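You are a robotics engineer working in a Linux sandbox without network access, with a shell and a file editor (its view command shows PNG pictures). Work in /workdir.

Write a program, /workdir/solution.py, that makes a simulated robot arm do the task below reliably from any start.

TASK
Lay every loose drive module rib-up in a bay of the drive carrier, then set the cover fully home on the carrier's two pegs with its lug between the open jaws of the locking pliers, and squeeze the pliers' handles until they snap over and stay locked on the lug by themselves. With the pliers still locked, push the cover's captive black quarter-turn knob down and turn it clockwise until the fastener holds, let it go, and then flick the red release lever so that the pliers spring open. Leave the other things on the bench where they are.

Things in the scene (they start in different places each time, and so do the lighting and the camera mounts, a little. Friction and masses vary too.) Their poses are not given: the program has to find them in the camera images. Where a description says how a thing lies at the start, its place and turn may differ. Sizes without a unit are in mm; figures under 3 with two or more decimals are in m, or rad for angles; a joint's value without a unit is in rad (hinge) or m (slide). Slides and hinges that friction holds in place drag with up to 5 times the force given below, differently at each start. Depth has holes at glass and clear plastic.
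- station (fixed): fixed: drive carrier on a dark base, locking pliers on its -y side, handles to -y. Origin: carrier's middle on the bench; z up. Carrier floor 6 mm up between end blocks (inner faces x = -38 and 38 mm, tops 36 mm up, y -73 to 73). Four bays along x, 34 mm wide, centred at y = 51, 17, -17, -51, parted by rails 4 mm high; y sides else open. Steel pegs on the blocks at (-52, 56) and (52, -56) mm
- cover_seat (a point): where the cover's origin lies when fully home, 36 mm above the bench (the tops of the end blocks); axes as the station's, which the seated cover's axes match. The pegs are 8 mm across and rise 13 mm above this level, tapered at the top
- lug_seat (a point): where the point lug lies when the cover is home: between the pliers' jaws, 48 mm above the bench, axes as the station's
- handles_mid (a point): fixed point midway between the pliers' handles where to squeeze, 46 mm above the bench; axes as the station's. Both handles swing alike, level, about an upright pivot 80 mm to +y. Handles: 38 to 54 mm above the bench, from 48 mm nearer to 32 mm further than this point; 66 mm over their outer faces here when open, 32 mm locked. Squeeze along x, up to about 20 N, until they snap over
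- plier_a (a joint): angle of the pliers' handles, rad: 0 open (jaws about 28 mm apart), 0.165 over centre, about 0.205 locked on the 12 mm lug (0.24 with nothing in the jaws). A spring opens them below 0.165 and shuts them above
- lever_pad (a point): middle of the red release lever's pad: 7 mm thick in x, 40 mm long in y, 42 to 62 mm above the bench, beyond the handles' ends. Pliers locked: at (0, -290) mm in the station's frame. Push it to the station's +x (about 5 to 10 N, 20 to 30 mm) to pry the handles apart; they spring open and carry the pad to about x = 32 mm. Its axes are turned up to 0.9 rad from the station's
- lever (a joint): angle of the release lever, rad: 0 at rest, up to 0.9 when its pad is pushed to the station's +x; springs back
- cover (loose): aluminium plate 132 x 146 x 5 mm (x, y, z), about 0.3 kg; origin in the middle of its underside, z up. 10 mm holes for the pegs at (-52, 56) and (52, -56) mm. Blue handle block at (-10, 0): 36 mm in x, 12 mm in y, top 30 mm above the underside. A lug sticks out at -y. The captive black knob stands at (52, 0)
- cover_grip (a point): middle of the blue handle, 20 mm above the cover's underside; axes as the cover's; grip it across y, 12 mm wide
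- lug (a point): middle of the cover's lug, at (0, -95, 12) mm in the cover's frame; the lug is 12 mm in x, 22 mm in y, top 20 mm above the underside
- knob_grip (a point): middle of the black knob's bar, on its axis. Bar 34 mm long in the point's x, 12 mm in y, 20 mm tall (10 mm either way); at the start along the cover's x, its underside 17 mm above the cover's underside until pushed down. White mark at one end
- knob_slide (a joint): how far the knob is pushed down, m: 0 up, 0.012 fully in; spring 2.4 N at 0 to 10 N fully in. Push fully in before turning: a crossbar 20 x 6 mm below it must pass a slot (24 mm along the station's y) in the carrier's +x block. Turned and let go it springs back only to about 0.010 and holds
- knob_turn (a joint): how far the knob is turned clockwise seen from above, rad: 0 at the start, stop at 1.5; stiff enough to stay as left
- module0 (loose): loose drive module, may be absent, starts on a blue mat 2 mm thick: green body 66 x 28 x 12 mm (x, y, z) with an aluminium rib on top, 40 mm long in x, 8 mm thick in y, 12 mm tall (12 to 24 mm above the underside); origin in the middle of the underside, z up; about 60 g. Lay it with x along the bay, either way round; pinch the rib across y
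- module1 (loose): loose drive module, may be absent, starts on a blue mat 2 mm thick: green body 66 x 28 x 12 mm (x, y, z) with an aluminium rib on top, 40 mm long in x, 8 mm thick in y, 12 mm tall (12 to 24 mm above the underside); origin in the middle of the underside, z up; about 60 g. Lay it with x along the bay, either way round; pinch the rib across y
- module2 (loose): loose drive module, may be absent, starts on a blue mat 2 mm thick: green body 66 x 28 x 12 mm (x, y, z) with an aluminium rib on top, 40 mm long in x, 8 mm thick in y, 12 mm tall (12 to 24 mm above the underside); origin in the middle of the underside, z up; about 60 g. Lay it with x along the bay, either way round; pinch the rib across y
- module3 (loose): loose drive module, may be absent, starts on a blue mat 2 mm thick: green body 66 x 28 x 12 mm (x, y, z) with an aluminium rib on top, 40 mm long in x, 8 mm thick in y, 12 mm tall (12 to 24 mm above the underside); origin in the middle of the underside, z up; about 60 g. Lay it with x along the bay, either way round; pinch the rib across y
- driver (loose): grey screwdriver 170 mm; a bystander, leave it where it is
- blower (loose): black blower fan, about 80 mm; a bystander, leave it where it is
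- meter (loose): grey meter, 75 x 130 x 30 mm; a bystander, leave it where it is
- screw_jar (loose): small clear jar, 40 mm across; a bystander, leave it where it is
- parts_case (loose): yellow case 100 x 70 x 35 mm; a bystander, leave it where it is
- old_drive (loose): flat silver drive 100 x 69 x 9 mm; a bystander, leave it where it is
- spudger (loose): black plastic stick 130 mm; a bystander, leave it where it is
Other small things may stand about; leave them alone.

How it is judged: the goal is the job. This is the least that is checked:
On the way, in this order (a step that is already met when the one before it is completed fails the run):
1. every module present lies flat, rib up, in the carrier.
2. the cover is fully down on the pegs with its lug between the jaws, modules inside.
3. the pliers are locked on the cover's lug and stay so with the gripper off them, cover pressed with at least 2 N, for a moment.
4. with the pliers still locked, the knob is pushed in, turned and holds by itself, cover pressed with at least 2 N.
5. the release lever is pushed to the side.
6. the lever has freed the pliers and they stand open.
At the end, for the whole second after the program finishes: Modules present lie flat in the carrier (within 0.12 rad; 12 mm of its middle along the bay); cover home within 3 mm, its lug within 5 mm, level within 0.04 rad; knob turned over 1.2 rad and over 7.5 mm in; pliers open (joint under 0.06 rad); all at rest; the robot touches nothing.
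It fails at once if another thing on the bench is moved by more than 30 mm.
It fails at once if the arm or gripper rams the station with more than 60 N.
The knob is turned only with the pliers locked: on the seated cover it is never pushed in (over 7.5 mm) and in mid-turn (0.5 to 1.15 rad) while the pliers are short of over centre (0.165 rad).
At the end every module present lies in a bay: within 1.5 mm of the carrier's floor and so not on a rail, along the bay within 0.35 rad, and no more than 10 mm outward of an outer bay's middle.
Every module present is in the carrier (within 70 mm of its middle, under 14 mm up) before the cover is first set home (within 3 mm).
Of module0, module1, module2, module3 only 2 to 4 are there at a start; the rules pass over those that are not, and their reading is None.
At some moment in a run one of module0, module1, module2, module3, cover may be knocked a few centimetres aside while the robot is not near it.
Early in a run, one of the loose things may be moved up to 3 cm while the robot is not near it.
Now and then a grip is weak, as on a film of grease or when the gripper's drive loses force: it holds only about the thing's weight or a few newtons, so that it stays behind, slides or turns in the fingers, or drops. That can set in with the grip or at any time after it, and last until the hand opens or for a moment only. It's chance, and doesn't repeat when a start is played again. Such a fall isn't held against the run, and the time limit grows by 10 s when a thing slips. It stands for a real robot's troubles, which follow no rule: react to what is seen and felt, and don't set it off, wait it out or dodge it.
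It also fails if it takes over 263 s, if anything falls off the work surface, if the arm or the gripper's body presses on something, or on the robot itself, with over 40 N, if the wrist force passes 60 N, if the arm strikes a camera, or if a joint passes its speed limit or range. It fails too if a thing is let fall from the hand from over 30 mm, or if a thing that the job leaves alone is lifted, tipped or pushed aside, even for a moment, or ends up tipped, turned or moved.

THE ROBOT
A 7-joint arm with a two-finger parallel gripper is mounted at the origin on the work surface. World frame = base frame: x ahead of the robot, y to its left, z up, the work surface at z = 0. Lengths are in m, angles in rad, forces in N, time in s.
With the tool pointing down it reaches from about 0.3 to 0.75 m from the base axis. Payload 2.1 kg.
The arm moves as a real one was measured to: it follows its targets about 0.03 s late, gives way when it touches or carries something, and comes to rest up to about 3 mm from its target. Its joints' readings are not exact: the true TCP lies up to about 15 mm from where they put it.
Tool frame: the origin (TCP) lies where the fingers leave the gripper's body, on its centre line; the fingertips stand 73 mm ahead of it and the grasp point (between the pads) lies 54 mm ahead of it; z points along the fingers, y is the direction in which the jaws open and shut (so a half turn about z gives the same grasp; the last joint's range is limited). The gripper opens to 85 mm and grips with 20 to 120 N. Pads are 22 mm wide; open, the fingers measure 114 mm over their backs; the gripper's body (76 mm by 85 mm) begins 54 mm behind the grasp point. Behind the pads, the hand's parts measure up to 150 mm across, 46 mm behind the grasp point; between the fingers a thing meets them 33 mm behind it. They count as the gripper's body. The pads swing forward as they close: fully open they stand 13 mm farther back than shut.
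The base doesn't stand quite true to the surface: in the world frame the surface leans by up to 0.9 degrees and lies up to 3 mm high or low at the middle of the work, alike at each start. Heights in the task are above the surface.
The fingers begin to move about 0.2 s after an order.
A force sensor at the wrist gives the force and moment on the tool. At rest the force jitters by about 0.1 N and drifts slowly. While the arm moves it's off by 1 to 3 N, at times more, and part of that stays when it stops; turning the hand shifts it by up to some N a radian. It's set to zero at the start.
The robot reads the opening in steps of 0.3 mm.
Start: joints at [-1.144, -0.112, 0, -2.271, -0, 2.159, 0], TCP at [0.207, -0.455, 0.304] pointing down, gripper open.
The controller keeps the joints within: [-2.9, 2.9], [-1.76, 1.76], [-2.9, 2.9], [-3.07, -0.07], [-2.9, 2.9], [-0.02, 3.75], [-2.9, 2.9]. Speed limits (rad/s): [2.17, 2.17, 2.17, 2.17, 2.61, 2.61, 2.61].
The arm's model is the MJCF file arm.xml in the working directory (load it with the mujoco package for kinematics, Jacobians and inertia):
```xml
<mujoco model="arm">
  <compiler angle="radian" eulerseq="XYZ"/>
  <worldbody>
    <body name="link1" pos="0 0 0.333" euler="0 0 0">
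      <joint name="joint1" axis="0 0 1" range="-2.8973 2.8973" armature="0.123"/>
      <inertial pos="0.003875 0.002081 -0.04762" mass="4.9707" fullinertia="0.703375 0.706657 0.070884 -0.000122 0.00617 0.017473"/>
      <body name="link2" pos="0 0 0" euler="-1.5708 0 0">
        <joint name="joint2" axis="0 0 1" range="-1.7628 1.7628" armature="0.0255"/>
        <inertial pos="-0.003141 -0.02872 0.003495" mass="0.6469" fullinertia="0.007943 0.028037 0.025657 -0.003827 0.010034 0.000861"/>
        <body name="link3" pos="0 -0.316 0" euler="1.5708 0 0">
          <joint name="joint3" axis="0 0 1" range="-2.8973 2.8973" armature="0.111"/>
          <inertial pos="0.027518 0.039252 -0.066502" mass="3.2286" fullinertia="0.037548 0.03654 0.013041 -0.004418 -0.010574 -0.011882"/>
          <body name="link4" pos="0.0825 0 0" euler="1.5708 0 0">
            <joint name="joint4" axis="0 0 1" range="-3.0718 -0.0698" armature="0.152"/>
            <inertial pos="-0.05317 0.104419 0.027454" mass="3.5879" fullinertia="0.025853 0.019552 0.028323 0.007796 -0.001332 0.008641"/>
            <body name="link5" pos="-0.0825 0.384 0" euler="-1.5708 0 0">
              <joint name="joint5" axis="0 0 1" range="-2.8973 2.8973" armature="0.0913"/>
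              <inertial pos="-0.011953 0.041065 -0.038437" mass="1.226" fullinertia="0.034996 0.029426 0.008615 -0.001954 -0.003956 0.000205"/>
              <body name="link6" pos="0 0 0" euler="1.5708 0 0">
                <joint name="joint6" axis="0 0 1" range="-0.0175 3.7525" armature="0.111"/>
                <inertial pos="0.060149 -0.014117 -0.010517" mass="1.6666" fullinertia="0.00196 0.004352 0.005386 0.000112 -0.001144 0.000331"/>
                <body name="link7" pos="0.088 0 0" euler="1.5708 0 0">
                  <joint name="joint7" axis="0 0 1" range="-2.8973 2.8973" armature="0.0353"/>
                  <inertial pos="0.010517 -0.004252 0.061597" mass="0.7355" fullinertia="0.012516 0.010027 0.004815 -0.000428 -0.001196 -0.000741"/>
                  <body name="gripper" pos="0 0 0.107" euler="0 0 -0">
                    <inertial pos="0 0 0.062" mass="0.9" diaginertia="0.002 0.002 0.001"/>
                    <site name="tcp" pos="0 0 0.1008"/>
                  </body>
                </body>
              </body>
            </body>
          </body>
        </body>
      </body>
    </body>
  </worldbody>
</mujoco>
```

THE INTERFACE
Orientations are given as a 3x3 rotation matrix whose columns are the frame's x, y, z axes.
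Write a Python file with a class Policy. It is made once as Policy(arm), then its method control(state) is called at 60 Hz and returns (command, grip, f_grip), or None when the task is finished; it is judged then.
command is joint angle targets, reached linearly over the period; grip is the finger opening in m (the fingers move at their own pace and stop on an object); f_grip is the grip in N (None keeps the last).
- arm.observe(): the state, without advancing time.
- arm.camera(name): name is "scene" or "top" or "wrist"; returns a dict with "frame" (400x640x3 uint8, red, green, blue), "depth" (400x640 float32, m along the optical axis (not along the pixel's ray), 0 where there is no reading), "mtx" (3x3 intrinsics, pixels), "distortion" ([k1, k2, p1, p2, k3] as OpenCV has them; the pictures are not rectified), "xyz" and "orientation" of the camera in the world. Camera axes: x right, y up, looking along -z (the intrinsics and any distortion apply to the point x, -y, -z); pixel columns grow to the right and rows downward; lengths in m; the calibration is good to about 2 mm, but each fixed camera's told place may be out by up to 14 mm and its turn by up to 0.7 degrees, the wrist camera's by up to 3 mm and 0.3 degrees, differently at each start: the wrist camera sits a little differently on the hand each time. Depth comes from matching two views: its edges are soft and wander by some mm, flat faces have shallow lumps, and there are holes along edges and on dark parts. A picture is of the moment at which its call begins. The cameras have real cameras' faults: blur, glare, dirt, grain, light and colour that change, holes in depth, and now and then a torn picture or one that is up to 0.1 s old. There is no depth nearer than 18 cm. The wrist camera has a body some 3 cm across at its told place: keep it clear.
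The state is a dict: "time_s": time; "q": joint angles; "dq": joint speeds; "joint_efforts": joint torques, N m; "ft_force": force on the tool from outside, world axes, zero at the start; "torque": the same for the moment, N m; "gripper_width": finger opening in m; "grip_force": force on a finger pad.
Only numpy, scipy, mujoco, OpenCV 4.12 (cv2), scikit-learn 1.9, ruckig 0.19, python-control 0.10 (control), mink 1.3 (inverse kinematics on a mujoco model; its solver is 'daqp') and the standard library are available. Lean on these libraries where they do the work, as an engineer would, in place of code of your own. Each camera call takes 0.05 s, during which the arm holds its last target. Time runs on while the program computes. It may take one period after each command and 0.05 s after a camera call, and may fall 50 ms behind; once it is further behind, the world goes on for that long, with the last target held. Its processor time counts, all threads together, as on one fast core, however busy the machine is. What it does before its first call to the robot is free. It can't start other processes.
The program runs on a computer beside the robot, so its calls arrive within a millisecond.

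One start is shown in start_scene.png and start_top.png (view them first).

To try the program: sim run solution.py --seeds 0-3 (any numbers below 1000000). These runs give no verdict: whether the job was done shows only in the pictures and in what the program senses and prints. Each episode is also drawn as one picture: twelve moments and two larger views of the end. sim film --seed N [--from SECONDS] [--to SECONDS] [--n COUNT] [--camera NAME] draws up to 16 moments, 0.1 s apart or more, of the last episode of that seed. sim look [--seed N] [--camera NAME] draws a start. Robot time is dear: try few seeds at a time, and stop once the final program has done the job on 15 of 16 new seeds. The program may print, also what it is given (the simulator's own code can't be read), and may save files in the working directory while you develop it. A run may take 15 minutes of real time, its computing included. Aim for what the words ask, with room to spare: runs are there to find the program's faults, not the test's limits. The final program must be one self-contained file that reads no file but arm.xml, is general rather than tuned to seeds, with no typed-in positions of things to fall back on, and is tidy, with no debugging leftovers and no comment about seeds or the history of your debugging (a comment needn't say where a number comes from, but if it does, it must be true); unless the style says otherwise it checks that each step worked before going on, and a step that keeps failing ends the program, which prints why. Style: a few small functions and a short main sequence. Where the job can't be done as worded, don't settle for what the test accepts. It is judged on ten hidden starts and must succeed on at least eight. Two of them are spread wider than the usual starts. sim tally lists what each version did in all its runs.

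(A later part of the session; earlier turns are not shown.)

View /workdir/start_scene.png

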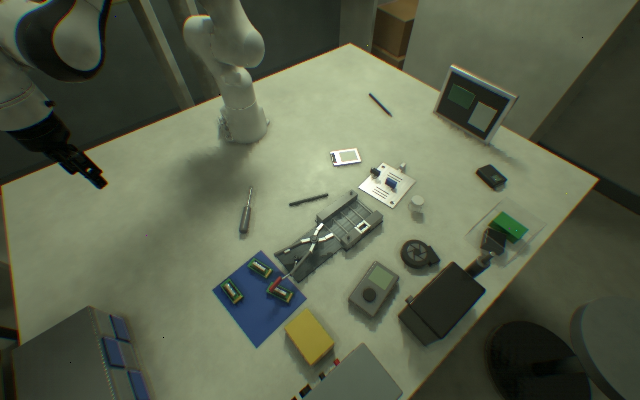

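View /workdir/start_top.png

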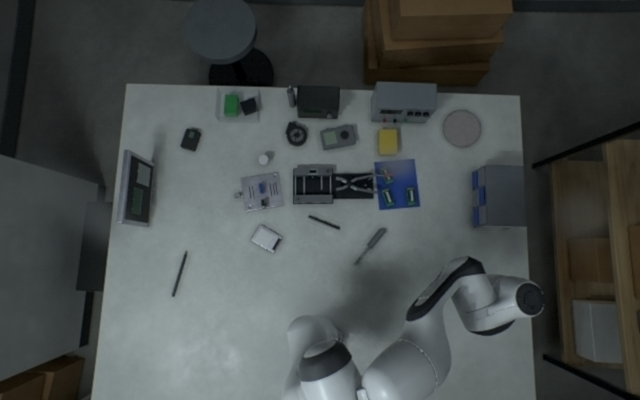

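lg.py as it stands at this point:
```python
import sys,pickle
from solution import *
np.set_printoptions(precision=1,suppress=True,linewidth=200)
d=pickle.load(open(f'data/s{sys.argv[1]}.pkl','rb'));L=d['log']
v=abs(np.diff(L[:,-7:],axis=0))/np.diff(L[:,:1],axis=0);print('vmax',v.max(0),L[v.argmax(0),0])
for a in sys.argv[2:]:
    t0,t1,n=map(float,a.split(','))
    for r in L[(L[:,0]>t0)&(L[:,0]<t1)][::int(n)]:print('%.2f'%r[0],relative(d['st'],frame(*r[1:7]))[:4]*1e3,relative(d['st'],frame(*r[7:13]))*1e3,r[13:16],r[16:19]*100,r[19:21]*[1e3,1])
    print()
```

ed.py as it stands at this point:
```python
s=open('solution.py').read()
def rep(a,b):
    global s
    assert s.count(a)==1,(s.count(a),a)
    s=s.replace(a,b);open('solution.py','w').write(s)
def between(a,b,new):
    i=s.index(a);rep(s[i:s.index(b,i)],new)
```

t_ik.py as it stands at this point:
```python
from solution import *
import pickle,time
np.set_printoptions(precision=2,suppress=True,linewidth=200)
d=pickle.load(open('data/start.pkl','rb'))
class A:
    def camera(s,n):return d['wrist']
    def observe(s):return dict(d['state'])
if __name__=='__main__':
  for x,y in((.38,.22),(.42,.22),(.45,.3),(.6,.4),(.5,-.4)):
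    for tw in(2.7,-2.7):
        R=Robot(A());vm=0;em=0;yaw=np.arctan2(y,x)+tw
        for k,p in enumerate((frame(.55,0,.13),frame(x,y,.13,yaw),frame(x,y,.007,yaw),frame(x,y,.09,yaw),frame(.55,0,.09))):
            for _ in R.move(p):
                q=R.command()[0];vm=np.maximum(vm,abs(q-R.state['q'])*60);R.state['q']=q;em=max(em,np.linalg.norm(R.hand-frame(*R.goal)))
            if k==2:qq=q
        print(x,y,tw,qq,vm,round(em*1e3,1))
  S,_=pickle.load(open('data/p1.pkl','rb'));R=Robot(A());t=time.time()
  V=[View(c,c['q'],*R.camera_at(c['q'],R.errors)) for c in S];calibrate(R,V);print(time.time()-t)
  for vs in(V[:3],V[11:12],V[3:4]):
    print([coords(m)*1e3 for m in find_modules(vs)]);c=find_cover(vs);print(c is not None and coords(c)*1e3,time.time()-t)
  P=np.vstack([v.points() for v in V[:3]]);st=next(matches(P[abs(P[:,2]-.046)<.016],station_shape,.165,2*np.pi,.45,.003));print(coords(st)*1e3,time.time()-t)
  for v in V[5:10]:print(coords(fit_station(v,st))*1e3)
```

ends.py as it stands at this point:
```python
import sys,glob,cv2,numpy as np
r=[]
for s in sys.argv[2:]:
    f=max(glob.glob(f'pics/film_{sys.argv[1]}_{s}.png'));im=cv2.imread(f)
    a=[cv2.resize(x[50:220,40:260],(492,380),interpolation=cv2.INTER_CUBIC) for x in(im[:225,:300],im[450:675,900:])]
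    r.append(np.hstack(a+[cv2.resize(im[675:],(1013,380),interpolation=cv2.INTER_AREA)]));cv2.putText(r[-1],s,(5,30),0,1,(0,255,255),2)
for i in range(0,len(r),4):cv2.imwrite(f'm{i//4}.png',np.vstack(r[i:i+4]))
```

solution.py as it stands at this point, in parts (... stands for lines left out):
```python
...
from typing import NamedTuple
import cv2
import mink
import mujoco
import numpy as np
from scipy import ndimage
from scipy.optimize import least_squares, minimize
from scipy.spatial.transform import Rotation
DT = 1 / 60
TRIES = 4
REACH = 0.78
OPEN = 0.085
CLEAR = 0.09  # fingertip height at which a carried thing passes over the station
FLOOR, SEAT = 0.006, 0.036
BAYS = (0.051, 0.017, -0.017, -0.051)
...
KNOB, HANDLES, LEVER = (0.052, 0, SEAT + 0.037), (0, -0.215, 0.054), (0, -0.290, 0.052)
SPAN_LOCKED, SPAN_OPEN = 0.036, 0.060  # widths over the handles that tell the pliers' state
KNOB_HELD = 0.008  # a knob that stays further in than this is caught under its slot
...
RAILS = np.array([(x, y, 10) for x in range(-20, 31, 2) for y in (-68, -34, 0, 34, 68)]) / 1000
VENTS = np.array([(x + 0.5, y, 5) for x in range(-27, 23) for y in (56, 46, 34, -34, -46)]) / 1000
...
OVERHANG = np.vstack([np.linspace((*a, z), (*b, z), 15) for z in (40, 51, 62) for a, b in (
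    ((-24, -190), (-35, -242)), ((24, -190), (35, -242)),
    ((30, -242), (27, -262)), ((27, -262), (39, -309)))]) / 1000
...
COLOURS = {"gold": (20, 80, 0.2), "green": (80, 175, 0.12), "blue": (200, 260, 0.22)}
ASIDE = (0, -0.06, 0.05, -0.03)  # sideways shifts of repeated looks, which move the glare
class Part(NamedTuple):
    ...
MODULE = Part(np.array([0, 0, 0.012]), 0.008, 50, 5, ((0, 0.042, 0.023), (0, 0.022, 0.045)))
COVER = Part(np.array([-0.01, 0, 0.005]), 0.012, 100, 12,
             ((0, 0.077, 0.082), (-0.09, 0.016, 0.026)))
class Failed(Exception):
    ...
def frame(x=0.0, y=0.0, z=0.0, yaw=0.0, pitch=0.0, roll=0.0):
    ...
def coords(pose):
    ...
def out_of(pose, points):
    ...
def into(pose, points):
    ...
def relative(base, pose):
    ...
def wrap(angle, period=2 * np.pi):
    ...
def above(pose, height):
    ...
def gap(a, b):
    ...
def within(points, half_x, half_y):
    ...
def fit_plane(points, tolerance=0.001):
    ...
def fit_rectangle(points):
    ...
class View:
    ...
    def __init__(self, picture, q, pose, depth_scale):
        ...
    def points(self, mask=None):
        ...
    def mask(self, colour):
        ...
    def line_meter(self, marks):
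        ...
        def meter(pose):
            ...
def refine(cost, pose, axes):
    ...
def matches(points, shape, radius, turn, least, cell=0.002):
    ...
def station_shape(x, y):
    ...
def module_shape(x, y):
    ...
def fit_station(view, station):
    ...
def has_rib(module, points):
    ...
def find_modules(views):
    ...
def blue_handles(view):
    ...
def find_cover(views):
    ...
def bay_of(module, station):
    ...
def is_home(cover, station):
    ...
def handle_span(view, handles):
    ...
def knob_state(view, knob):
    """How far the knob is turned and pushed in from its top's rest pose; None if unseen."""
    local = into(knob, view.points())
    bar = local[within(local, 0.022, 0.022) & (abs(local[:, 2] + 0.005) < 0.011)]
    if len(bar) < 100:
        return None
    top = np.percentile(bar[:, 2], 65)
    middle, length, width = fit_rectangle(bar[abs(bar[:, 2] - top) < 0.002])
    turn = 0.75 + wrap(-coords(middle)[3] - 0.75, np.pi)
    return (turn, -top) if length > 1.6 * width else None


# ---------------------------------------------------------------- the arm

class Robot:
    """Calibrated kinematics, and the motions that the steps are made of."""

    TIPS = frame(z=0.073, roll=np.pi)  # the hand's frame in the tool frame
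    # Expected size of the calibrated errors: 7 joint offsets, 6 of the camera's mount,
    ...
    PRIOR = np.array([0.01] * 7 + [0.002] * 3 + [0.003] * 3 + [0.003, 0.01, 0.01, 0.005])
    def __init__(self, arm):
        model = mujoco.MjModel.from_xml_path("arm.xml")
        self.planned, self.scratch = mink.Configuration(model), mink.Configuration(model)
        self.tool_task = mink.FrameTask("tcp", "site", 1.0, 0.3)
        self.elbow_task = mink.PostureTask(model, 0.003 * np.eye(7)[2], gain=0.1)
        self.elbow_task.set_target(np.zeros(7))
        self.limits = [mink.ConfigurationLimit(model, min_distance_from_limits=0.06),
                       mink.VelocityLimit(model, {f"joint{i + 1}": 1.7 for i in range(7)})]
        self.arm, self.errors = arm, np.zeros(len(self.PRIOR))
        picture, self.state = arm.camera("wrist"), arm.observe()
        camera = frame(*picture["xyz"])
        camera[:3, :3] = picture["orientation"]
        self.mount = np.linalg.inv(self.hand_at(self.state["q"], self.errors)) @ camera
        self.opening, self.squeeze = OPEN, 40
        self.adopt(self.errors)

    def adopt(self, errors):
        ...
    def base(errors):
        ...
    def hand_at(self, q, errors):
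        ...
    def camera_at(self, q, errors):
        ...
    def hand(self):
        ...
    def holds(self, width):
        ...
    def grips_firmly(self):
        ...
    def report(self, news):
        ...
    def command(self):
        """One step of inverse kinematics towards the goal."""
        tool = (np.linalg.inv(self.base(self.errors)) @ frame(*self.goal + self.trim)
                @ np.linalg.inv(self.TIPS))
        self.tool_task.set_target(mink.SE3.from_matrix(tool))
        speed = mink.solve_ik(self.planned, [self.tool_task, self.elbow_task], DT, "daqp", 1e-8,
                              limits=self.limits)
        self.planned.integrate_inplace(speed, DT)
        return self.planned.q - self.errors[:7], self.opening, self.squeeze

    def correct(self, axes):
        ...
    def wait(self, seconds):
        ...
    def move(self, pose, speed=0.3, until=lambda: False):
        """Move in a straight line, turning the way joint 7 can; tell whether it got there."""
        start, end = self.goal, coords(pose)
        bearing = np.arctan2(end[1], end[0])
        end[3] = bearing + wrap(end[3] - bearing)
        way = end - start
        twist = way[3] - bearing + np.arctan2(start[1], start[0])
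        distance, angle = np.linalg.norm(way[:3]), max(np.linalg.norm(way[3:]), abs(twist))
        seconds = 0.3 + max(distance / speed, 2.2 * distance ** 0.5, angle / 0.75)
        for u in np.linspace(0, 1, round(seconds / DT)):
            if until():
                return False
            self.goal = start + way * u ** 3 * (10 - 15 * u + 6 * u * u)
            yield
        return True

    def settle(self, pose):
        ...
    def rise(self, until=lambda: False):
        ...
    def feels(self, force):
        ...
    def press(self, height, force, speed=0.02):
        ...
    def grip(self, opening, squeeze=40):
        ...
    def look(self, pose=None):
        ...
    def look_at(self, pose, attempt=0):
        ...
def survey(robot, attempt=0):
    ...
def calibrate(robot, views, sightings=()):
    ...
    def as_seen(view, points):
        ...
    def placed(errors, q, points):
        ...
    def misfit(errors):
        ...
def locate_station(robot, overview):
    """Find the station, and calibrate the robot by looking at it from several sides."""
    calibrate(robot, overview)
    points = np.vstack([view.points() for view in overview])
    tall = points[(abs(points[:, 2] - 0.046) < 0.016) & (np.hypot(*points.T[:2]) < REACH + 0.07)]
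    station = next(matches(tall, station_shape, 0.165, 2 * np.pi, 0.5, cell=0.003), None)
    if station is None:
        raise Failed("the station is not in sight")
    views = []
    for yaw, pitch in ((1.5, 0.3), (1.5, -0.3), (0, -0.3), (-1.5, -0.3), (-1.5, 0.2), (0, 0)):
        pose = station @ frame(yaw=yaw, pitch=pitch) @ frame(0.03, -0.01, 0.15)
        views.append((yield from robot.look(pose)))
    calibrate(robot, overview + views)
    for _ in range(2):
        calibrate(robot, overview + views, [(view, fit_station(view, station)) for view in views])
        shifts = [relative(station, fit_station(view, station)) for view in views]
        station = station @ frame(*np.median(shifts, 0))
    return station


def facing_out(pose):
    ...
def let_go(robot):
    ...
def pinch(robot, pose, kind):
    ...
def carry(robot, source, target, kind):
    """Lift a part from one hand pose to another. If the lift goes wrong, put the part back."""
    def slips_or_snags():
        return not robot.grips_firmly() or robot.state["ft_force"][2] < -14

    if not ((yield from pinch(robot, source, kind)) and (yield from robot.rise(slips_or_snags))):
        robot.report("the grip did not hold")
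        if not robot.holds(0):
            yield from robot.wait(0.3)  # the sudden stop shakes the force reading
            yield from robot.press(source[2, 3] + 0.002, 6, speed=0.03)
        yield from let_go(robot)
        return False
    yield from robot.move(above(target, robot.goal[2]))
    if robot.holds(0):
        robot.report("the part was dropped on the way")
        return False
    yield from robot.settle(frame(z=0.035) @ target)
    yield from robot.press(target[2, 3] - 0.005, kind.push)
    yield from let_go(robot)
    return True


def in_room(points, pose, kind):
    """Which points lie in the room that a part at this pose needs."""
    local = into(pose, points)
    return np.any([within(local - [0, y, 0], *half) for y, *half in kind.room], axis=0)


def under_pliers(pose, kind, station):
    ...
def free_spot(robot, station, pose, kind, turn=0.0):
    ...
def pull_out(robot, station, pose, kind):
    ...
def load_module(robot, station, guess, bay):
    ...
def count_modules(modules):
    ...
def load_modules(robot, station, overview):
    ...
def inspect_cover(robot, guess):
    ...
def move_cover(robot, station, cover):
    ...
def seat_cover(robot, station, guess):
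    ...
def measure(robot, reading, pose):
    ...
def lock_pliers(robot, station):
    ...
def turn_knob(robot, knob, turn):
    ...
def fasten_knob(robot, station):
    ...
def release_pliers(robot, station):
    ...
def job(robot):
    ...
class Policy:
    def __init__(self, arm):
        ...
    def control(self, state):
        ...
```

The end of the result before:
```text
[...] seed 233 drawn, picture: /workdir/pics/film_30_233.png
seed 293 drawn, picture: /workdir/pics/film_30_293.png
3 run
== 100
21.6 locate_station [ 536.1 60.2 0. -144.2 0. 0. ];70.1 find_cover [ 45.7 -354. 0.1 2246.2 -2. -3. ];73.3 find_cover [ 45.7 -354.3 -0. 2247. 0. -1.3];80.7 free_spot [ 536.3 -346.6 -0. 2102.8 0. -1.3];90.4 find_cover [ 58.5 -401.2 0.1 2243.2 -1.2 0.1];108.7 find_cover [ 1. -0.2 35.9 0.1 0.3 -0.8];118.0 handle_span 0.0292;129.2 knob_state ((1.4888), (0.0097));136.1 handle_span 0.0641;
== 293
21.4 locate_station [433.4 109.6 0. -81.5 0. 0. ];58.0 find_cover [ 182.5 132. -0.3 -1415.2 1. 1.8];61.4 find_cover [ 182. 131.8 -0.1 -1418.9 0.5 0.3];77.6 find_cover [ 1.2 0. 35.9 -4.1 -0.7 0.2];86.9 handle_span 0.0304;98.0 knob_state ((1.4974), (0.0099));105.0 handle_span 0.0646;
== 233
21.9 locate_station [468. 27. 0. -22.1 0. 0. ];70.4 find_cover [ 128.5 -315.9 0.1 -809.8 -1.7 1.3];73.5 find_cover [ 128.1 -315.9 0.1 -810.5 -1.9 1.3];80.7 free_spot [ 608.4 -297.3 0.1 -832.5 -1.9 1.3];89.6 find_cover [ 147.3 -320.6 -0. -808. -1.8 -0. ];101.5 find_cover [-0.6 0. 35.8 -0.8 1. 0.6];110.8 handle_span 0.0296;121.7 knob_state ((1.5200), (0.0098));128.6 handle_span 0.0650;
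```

```bash
cd /workdir; for s in 273 100 233 293; do python lg.py $s; done; python - <<'E'
import pickle,numpy as np,glob
np.set_printoptions(precision=2,suppress=True,linewidth=200)
L=pickle.load(open('data/s273.pkl','rb'))['log'];v=np.diff(L[:,-7:],axis=0)*60;i=abs(v[:,0]).argmax()
print(np.c_[L[1:,:6],v][i-50:i+50:6])
for f in glob.glob('data/s[0-9]*.pkl'):
    L=pickle.load(open(f,'rb'))['log'];M=L[(L[:,20]>40)];print(f[5:-4],round(M[:,15].min(),1),round(L[-1,15],1),end='; ')
E
tail -8 data/s233.txt
```

```text
vmax [2.2 1.  1.9 1.  1.7 1.4 1.8] [25.6 51.6 32.7 24.9 32.9 25.  32.6]
vmax [1.8 0.8 1.9 0.8 1.4 0.7 1.7] [14.1 82.2 13.7 69.2 11.5 11.3 13.6]
vmax [1.9 0.9 1.9 1.1 1.4 0.5 1.8] [11.9 74.4 11.8 94.9 11.7 63.6 18.4]
vmax [1.  0.6 0.7 0.8 1.4 0.7 1.8] [29.4  6.6 13.9 57.2 11.4 11.1 18. ]
[[24.8   0.6  -0.21  0.12 -0.08 -0.1  -0.19 -0.35  0.   -0.84  0.27  1.01 -0.8 ]
 [24.9   0.59 -0.22  0.12 -0.03 -0.18 -0.27 -0.39 -0.   -1.03  0.62  1.3  -1.32]
 [25.    0.58 -0.23  0.11  0.03 -0.26 -0.83 -0.29  0.59 -1.    0.92  1.35 -1.75]
 [25.1   0.56 -0.24  0.1   0.09 -0.34 -1.86 -0.06  1.6  -0.77  0.75  1.17 -1.68]
 [25.2   0.56 -0.25  0.1   0.15 -0.41 -1.78  0.12  1.52 -0.42  0.82  0.7  -1.7 ]
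 [25.3   0.55 -0.26  0.09  0.18 -0.47 -1.65  0.28  1.48 -0.15  0.9   0.33 -1.66]
 [25.4   0.55 -0.26  0.09  0.21 -0.5  -1.67  0.36  1.49 -0.13  0.95  0.25 -1.67]
 [25.5   0.54 -0.26  0.09  0.21 -0.51  0.12 -0.04 -0.35  0.02  1.43 -0.13 -1.55]
 [25.6   0.54 -0.26  0.09  0.21 -0.51  2.07 -0.36 -1.88  0.21  1.52 -0.49 -0.97]
 [25.7   0.54 -0.26  0.09  0.21 -0.51  2.03 -0.28 -1.72  0.13  1.05 -0.25 -0.43]
 [25.8   0.54 -0.26  0.08  0.21 -0.51  1.31  0.02 -1.35  0.06  0.77 -0.24 -0.57]
 [25.9   0.54 -0.26  0.07  0.21 -0.51  0.54  0.27 -0.67  0.13  0.59 -0.15 -0.61]
 [26.    0.54 -0.26  0.06  0.21 -0.51  0.34  0.32 -0.32  0.18  0.54 -0.01 -0.5 ]
 [26.1   0.54 -0.26  0.05  0.21 -0.51  0.26  0.24 -0.19  0.12  0.43  0.02 -0.35]
 [26.2   0.54 -0.26  0.05  0.21 -0.51  0.12  0.13 -0.1   0.06  0.24  0.03 -0.22]
 [26.3   0.54 -0.26  0.05  0.21 -0.51  0.02  0.01 -0.05  0.02  0.06  0.   -0.07]
 [26.4   0.54 -0.26  0.05  0.21 -0.51  0.02 -0.   -0.02  0.01  0.   -0.    0.  ]]
s5 -5.4 -0.2; s14 -6.2 -0.3; s6 -5.4 0.1; s7 -5.5 -0.3; s10 -7.4 0.1; s9 -8.4 -0.3; s8 -5.8 -0.1; s273 -8.8 -0.1; s3 -6.8 -0.0; s1 -5.7 0.1; s11 -6.8 0.1; s293 -7.1 -0.3; s0 -6.6 -0.0; s4 -6.0 -0.2; s2 -8.3 -0.2; s233 -6.6 -0.1; s100 -7.5 0.2; 101.5 seat_cover None
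107.2 grip [   -0.   -214.6    26.4 -1570.4     1.1    -1.5] gz 27.0 F[-0.3 -0.   0. ] Tz 0.00 w 84.9
110.8 handle_span 0.02965512330864381
114.0 grip [51.9  0.1 60.2 -0.1 -0.3 -0.2] gz 60.0 F[ 0.2 -0.3 -0. ] Tz 0.01 w 9.6
115.2 press [51.9  0.1 47.8 -0.  -1.4  0.2] gz 42.0 F[-4.6 -0.4 18.2] Tz 0.03 w 9.6
118.3 grip [   51.7     0.5    48.3 -1478.2    -0.1     1.6] gz 47.8 F[ 0.1 -0.1  0.1] Tz -0.02 w 21.5
121.7 knob_state (np.float64(1.520012083526877), np.float64(0.009817354974178709))
128.6 handle_span 0.0650796037815503
```

```bash
cd /workdir; python - <<'E'
from ed import *
between("        self.limits = [","        self.arm,","        self.limits = [mink.ConfigurationLimit(model, min_distance_from_limits=0.06)]\n")
rep("        self.planned.integrate_inplace(speed, DT)","        self.planned.integrate_inplace(speed / max(1, *abs(speed) / self.TOP_SPEED), DT)")
rep("    # Expected size","    TOP_SPEED = np.array([1.4] * 4 + [1.8] * 3)\n    # Expected size")
rep("        seconds = 0.3 + max(distance / speed, 2.2 * distance ** 0.5, angle / 0.75)","        spin = 0.75 / (1 + 2 * max(abs(start[4]), abs(end[4])))  # a leaning wrist turns faster\n        seconds = 0.3 + max(distance / speed, 2.2 * distance ** 0.5, angle / spin)".replace("a leaning wrist turns faster","leaning works the wrist harder"))
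rep("(0, -0.3), (-1.5, -0.3), (-1.5, 0.2)","(0, 0), (-1.5, -0.3), (-1.5, 0.3)")
E
cat > t_ik2.py <<'E'
from t_ik import *
def run(P):
    R=Robot(A());vm=0;em=0;ee=0;q3=0
    for p in [frame(.41,.25,.3)]+P:
        for g in(R.move(p),R.wait(.1)):
          for _ in g:
            q=R.command()[0];vm=np.maximum(vm,abs(q-R.state['q'])*60*any(p is x for x in P));R.state['q']=q;e=np.linalg.norm((R.hand-frame(*R.goal))[:,3]);em=max(em,e*any(p is x for x in P));q3=max(q3,abs(q[2]))
        ee=max(ee,e)
    return vm,round(em*1e3,1),round(ee*1e3,1),round(q3,2)
for x,y in((.38,0),(.43,.1),(.47,.03),(.55,.25),(.66,.15),(.68,.25)):
    st=frame(x,y,0,-.2)
    print(x,y,'cal',*run([st@frame(yaw=a,pitch=b)@frame(.03,-.01,.15) for a,b in((1.5,.3),(1.5,-.3),(0,0),(-1.5,-.3),(-1.5,.3),(0,0))]))
    m=st@frame(.03,-.29,.014,.4)
    for l in(.5,-.5):g=m@frame(pitch=l);print('     lean',l,*run([frame(z=.075)@g,g,above(g,.09)]))
E
python t_ik2.py
```

```text
0.38 0 cal [0.64 0.38 0.   0.39 1.09 0.41 1.46] 0.0 0.0 0.0
     lean 0.5 [0.54 0.48 0.   0.44 0.53 0.47 0.58] 0.0 0.0 0.0
     lean -0.5 [0.73 0.55 0.   0.55 1.8  1.03 1.8 ] 4.8 0.0 0.0
0.43 0.1 cal [0.53 0.45 0.   0.58 1.1  0.58 1.37] 0.0 0.0 0.0
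     lean 0.5 [0.5  0.52 0.   0.51 0.38 0.53 0.56] 0.0 0.0 0.0
     lean -0.5 [0.65 0.57 0.   0.91 1.8  1.8  1.8 ] 16.6 0.0 0.0
0.47 0.03 cal [0.51 0.36 0.   0.46 1.08 0.49 1.33] 0.0 0.0 0.0
     lean 0.5 [0.53 0.49 0.   0.52 0.4  0.55 0.58] 0.0 0.0 0.0
     lean -0.5 [0.67 0.54 0.   0.63 1.8  1.35 1.8 ] 6.8 0.0 0.0
0.55 0.25 cal [0.37 0.59 0.   0.96 0.97 0.87 1.09] 0.0 0.0 0.0
     lean 0.5 [0.46 0.64 0.   0.65 0.18 0.67 0.6 ] 0.0 0.0 0.0
     lean -0.5 [0.55 0.53 0.01 1.06 1.8  1.8  1.8 ] 31.9 0.0 0.0
0.66 0.15 cal [0.38 0.59 0.   0.98 0.88 0.8  1.05] 0.0 0.0 0.0
     lean 0.5 [0.5  0.81 0.   0.97 0.2  0.82 0.61] 0.0 0.0 0.0
     lean -0.5 [0.58 0.59 0.01 0.89 1.8  1.8  1.69] 4.9 0.0 0.0
0.68 0.25 cal [1.4  0.91 1.4  1.4  1.8  0.66 1.01] 72.8 72.8 1.66
     lean 0.5 [0.48 0.97 0.   1.21 0.17 0.89 0.62] 0.0 0.0 0.0
     lean -0.5 [0.53 0.63 0.01 0.98 1.8  1.8  1.79] 9.7 0.0 0.0
```

```bash
cd /workdir; python - <<'E'
from ed import *
rep("    views = []\n    for yaw, pitch","    views, (x, y) = [], station[:2, 3]\n    for yaw, pitch")
rep("station @ frame(yaw=yaw, pitch=pitch) @","frame(x, y, 0, np.arctan2(y, x) + yaw, pitch) @")
import ed
i=ed.s.index("def carry");j=ed.s.index("def in_room")
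rep('"""Lift a part from one hand pose to another. If the lift goes wrong, put the part back."""','"""Take a part between two hand poses and tell whether it arrived; a bad lift is undone."""')
E
sed -i 's/st@frame(yaw=a,pitch=b)/frame(x,y,0,np.arctan2(y,x)+a,b)/' t_ik2.py; python t_ik2.py | grep cal; awk 'length>100' solution.py; md5sum solution.py; sim run solution.py --seeds 1000-1007 | tee f2.txt | grep -v printed | sed 's/(forces.*limit)//'; python ends.py '*' 100{0..7}
```

View /workdir/m0.png

View /workdir/m1.png

```text
0.38 0 cal [0.63 0.3  0.   0.26 1.09 0.31 1.44] 0.0 0.0 0.0
0.43 0.1 cal [0.54 0.24 0.   0.25 1.08 0.32 1.35] 0.0 0.0 0.0
0.47 0.03 cal [0.51 0.23 0.   0.24 1.07 0.32 1.3 ] 0.0 0.0 0.0
0.55 0.25 cal [0.42 0.32 0.   0.25 0.95 0.3  1.1 ] 0.0 0.0 0.0
0.66 0.15 cal [0.39 0.4  0.   0.38 0.87 0.3  1.06] 0.0 0.0 0.0
0.68 0.25 cal [0.38 0.47 0.   0.51 0.82 0.31 1.03] 0.0 0.0 0.0
069c18197aea11b6a28fa8f989eea48b  solution.py
seed 1000: ran (123.52 s, 1.6 s of it while the program computed)
  peaks : {'wrist_N': 16.76, 'joint_speed': 0.51}
    31 s: a part lies under the pliers
    122 s: done
seed 1001: ran (133.56 s, 1.71 s of it while the program computed)
  peaks : {'wrist_N': 19.61, 'joint_speed': 0.47}
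    66 s: the grip did not hold
    132 s: done
seed 1002: ran (108.66 s, 1.49 s of it while the program computed)
  peaks : {'wrist_N': 19.05, 'joint_speed': 0.53}
    107 s: done
seed 1003: ran (162.12 s, 1.6 s of it while the program computed)
  peaks : {'wrist_N': 20.24, 'joint_speed': 0.5}
    49 s: the grip did not hold
    67 s: a module has moved
    81 s: a module has moved
    161 s: done
seed 1004: ran (158.08 s, 1.63 s of it while the program computed)
  peaks : {'wrist_N': 19.76, 'joint_speed': 0.5}
    49 s: the grip did not hold
    75 s: a part lies under the pliers
    157 s: done
seed 1005: ran (146.21 s, 1.26 s of it while the program computed)
  peaks : {'wrist_N': 19.8, 'joint_speed': 0.5}
    93 s: the grip did not hold
    145 s: done
seed 1006: ran (127.16 s, 1.19 s of it while the program computed)
  peaks : {'wrist_N': 19.41, 'joint_speed': 0.5}
    58 s: a module has moved
    126 s: done
seed 1007: ran (167.58 s, 1.63 s of it while the program computed)
  peaks : {'wrist_N': 19.31, 'joint_speed': 0.51}
    71 s: a module has moved
    85 s: a part lies under the pliers
    166 s: done
seed 1000 drawn, picture: /workdir/pics/film_38_1000.png
seed 1001 drawn, picture: /workdir/pics/film_38_1001.png
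seed 1002 drawn, picture: /workdir/pics/film_38_1002.png
seed 1003 drawn, picture: /workdir/pics/film_38_1003.png
seed 1004 drawn, picture: /workdir/pics/film_38_1004.png
seed 1005 drawn, picture: /workdir/pics/film_38_1005.png
seed 1006 drawn, picture: /workdir/pics/film_38_1006.png
seed 1007 drawn, picture: /workdir/pics/film_38_1007.png
8 run
```

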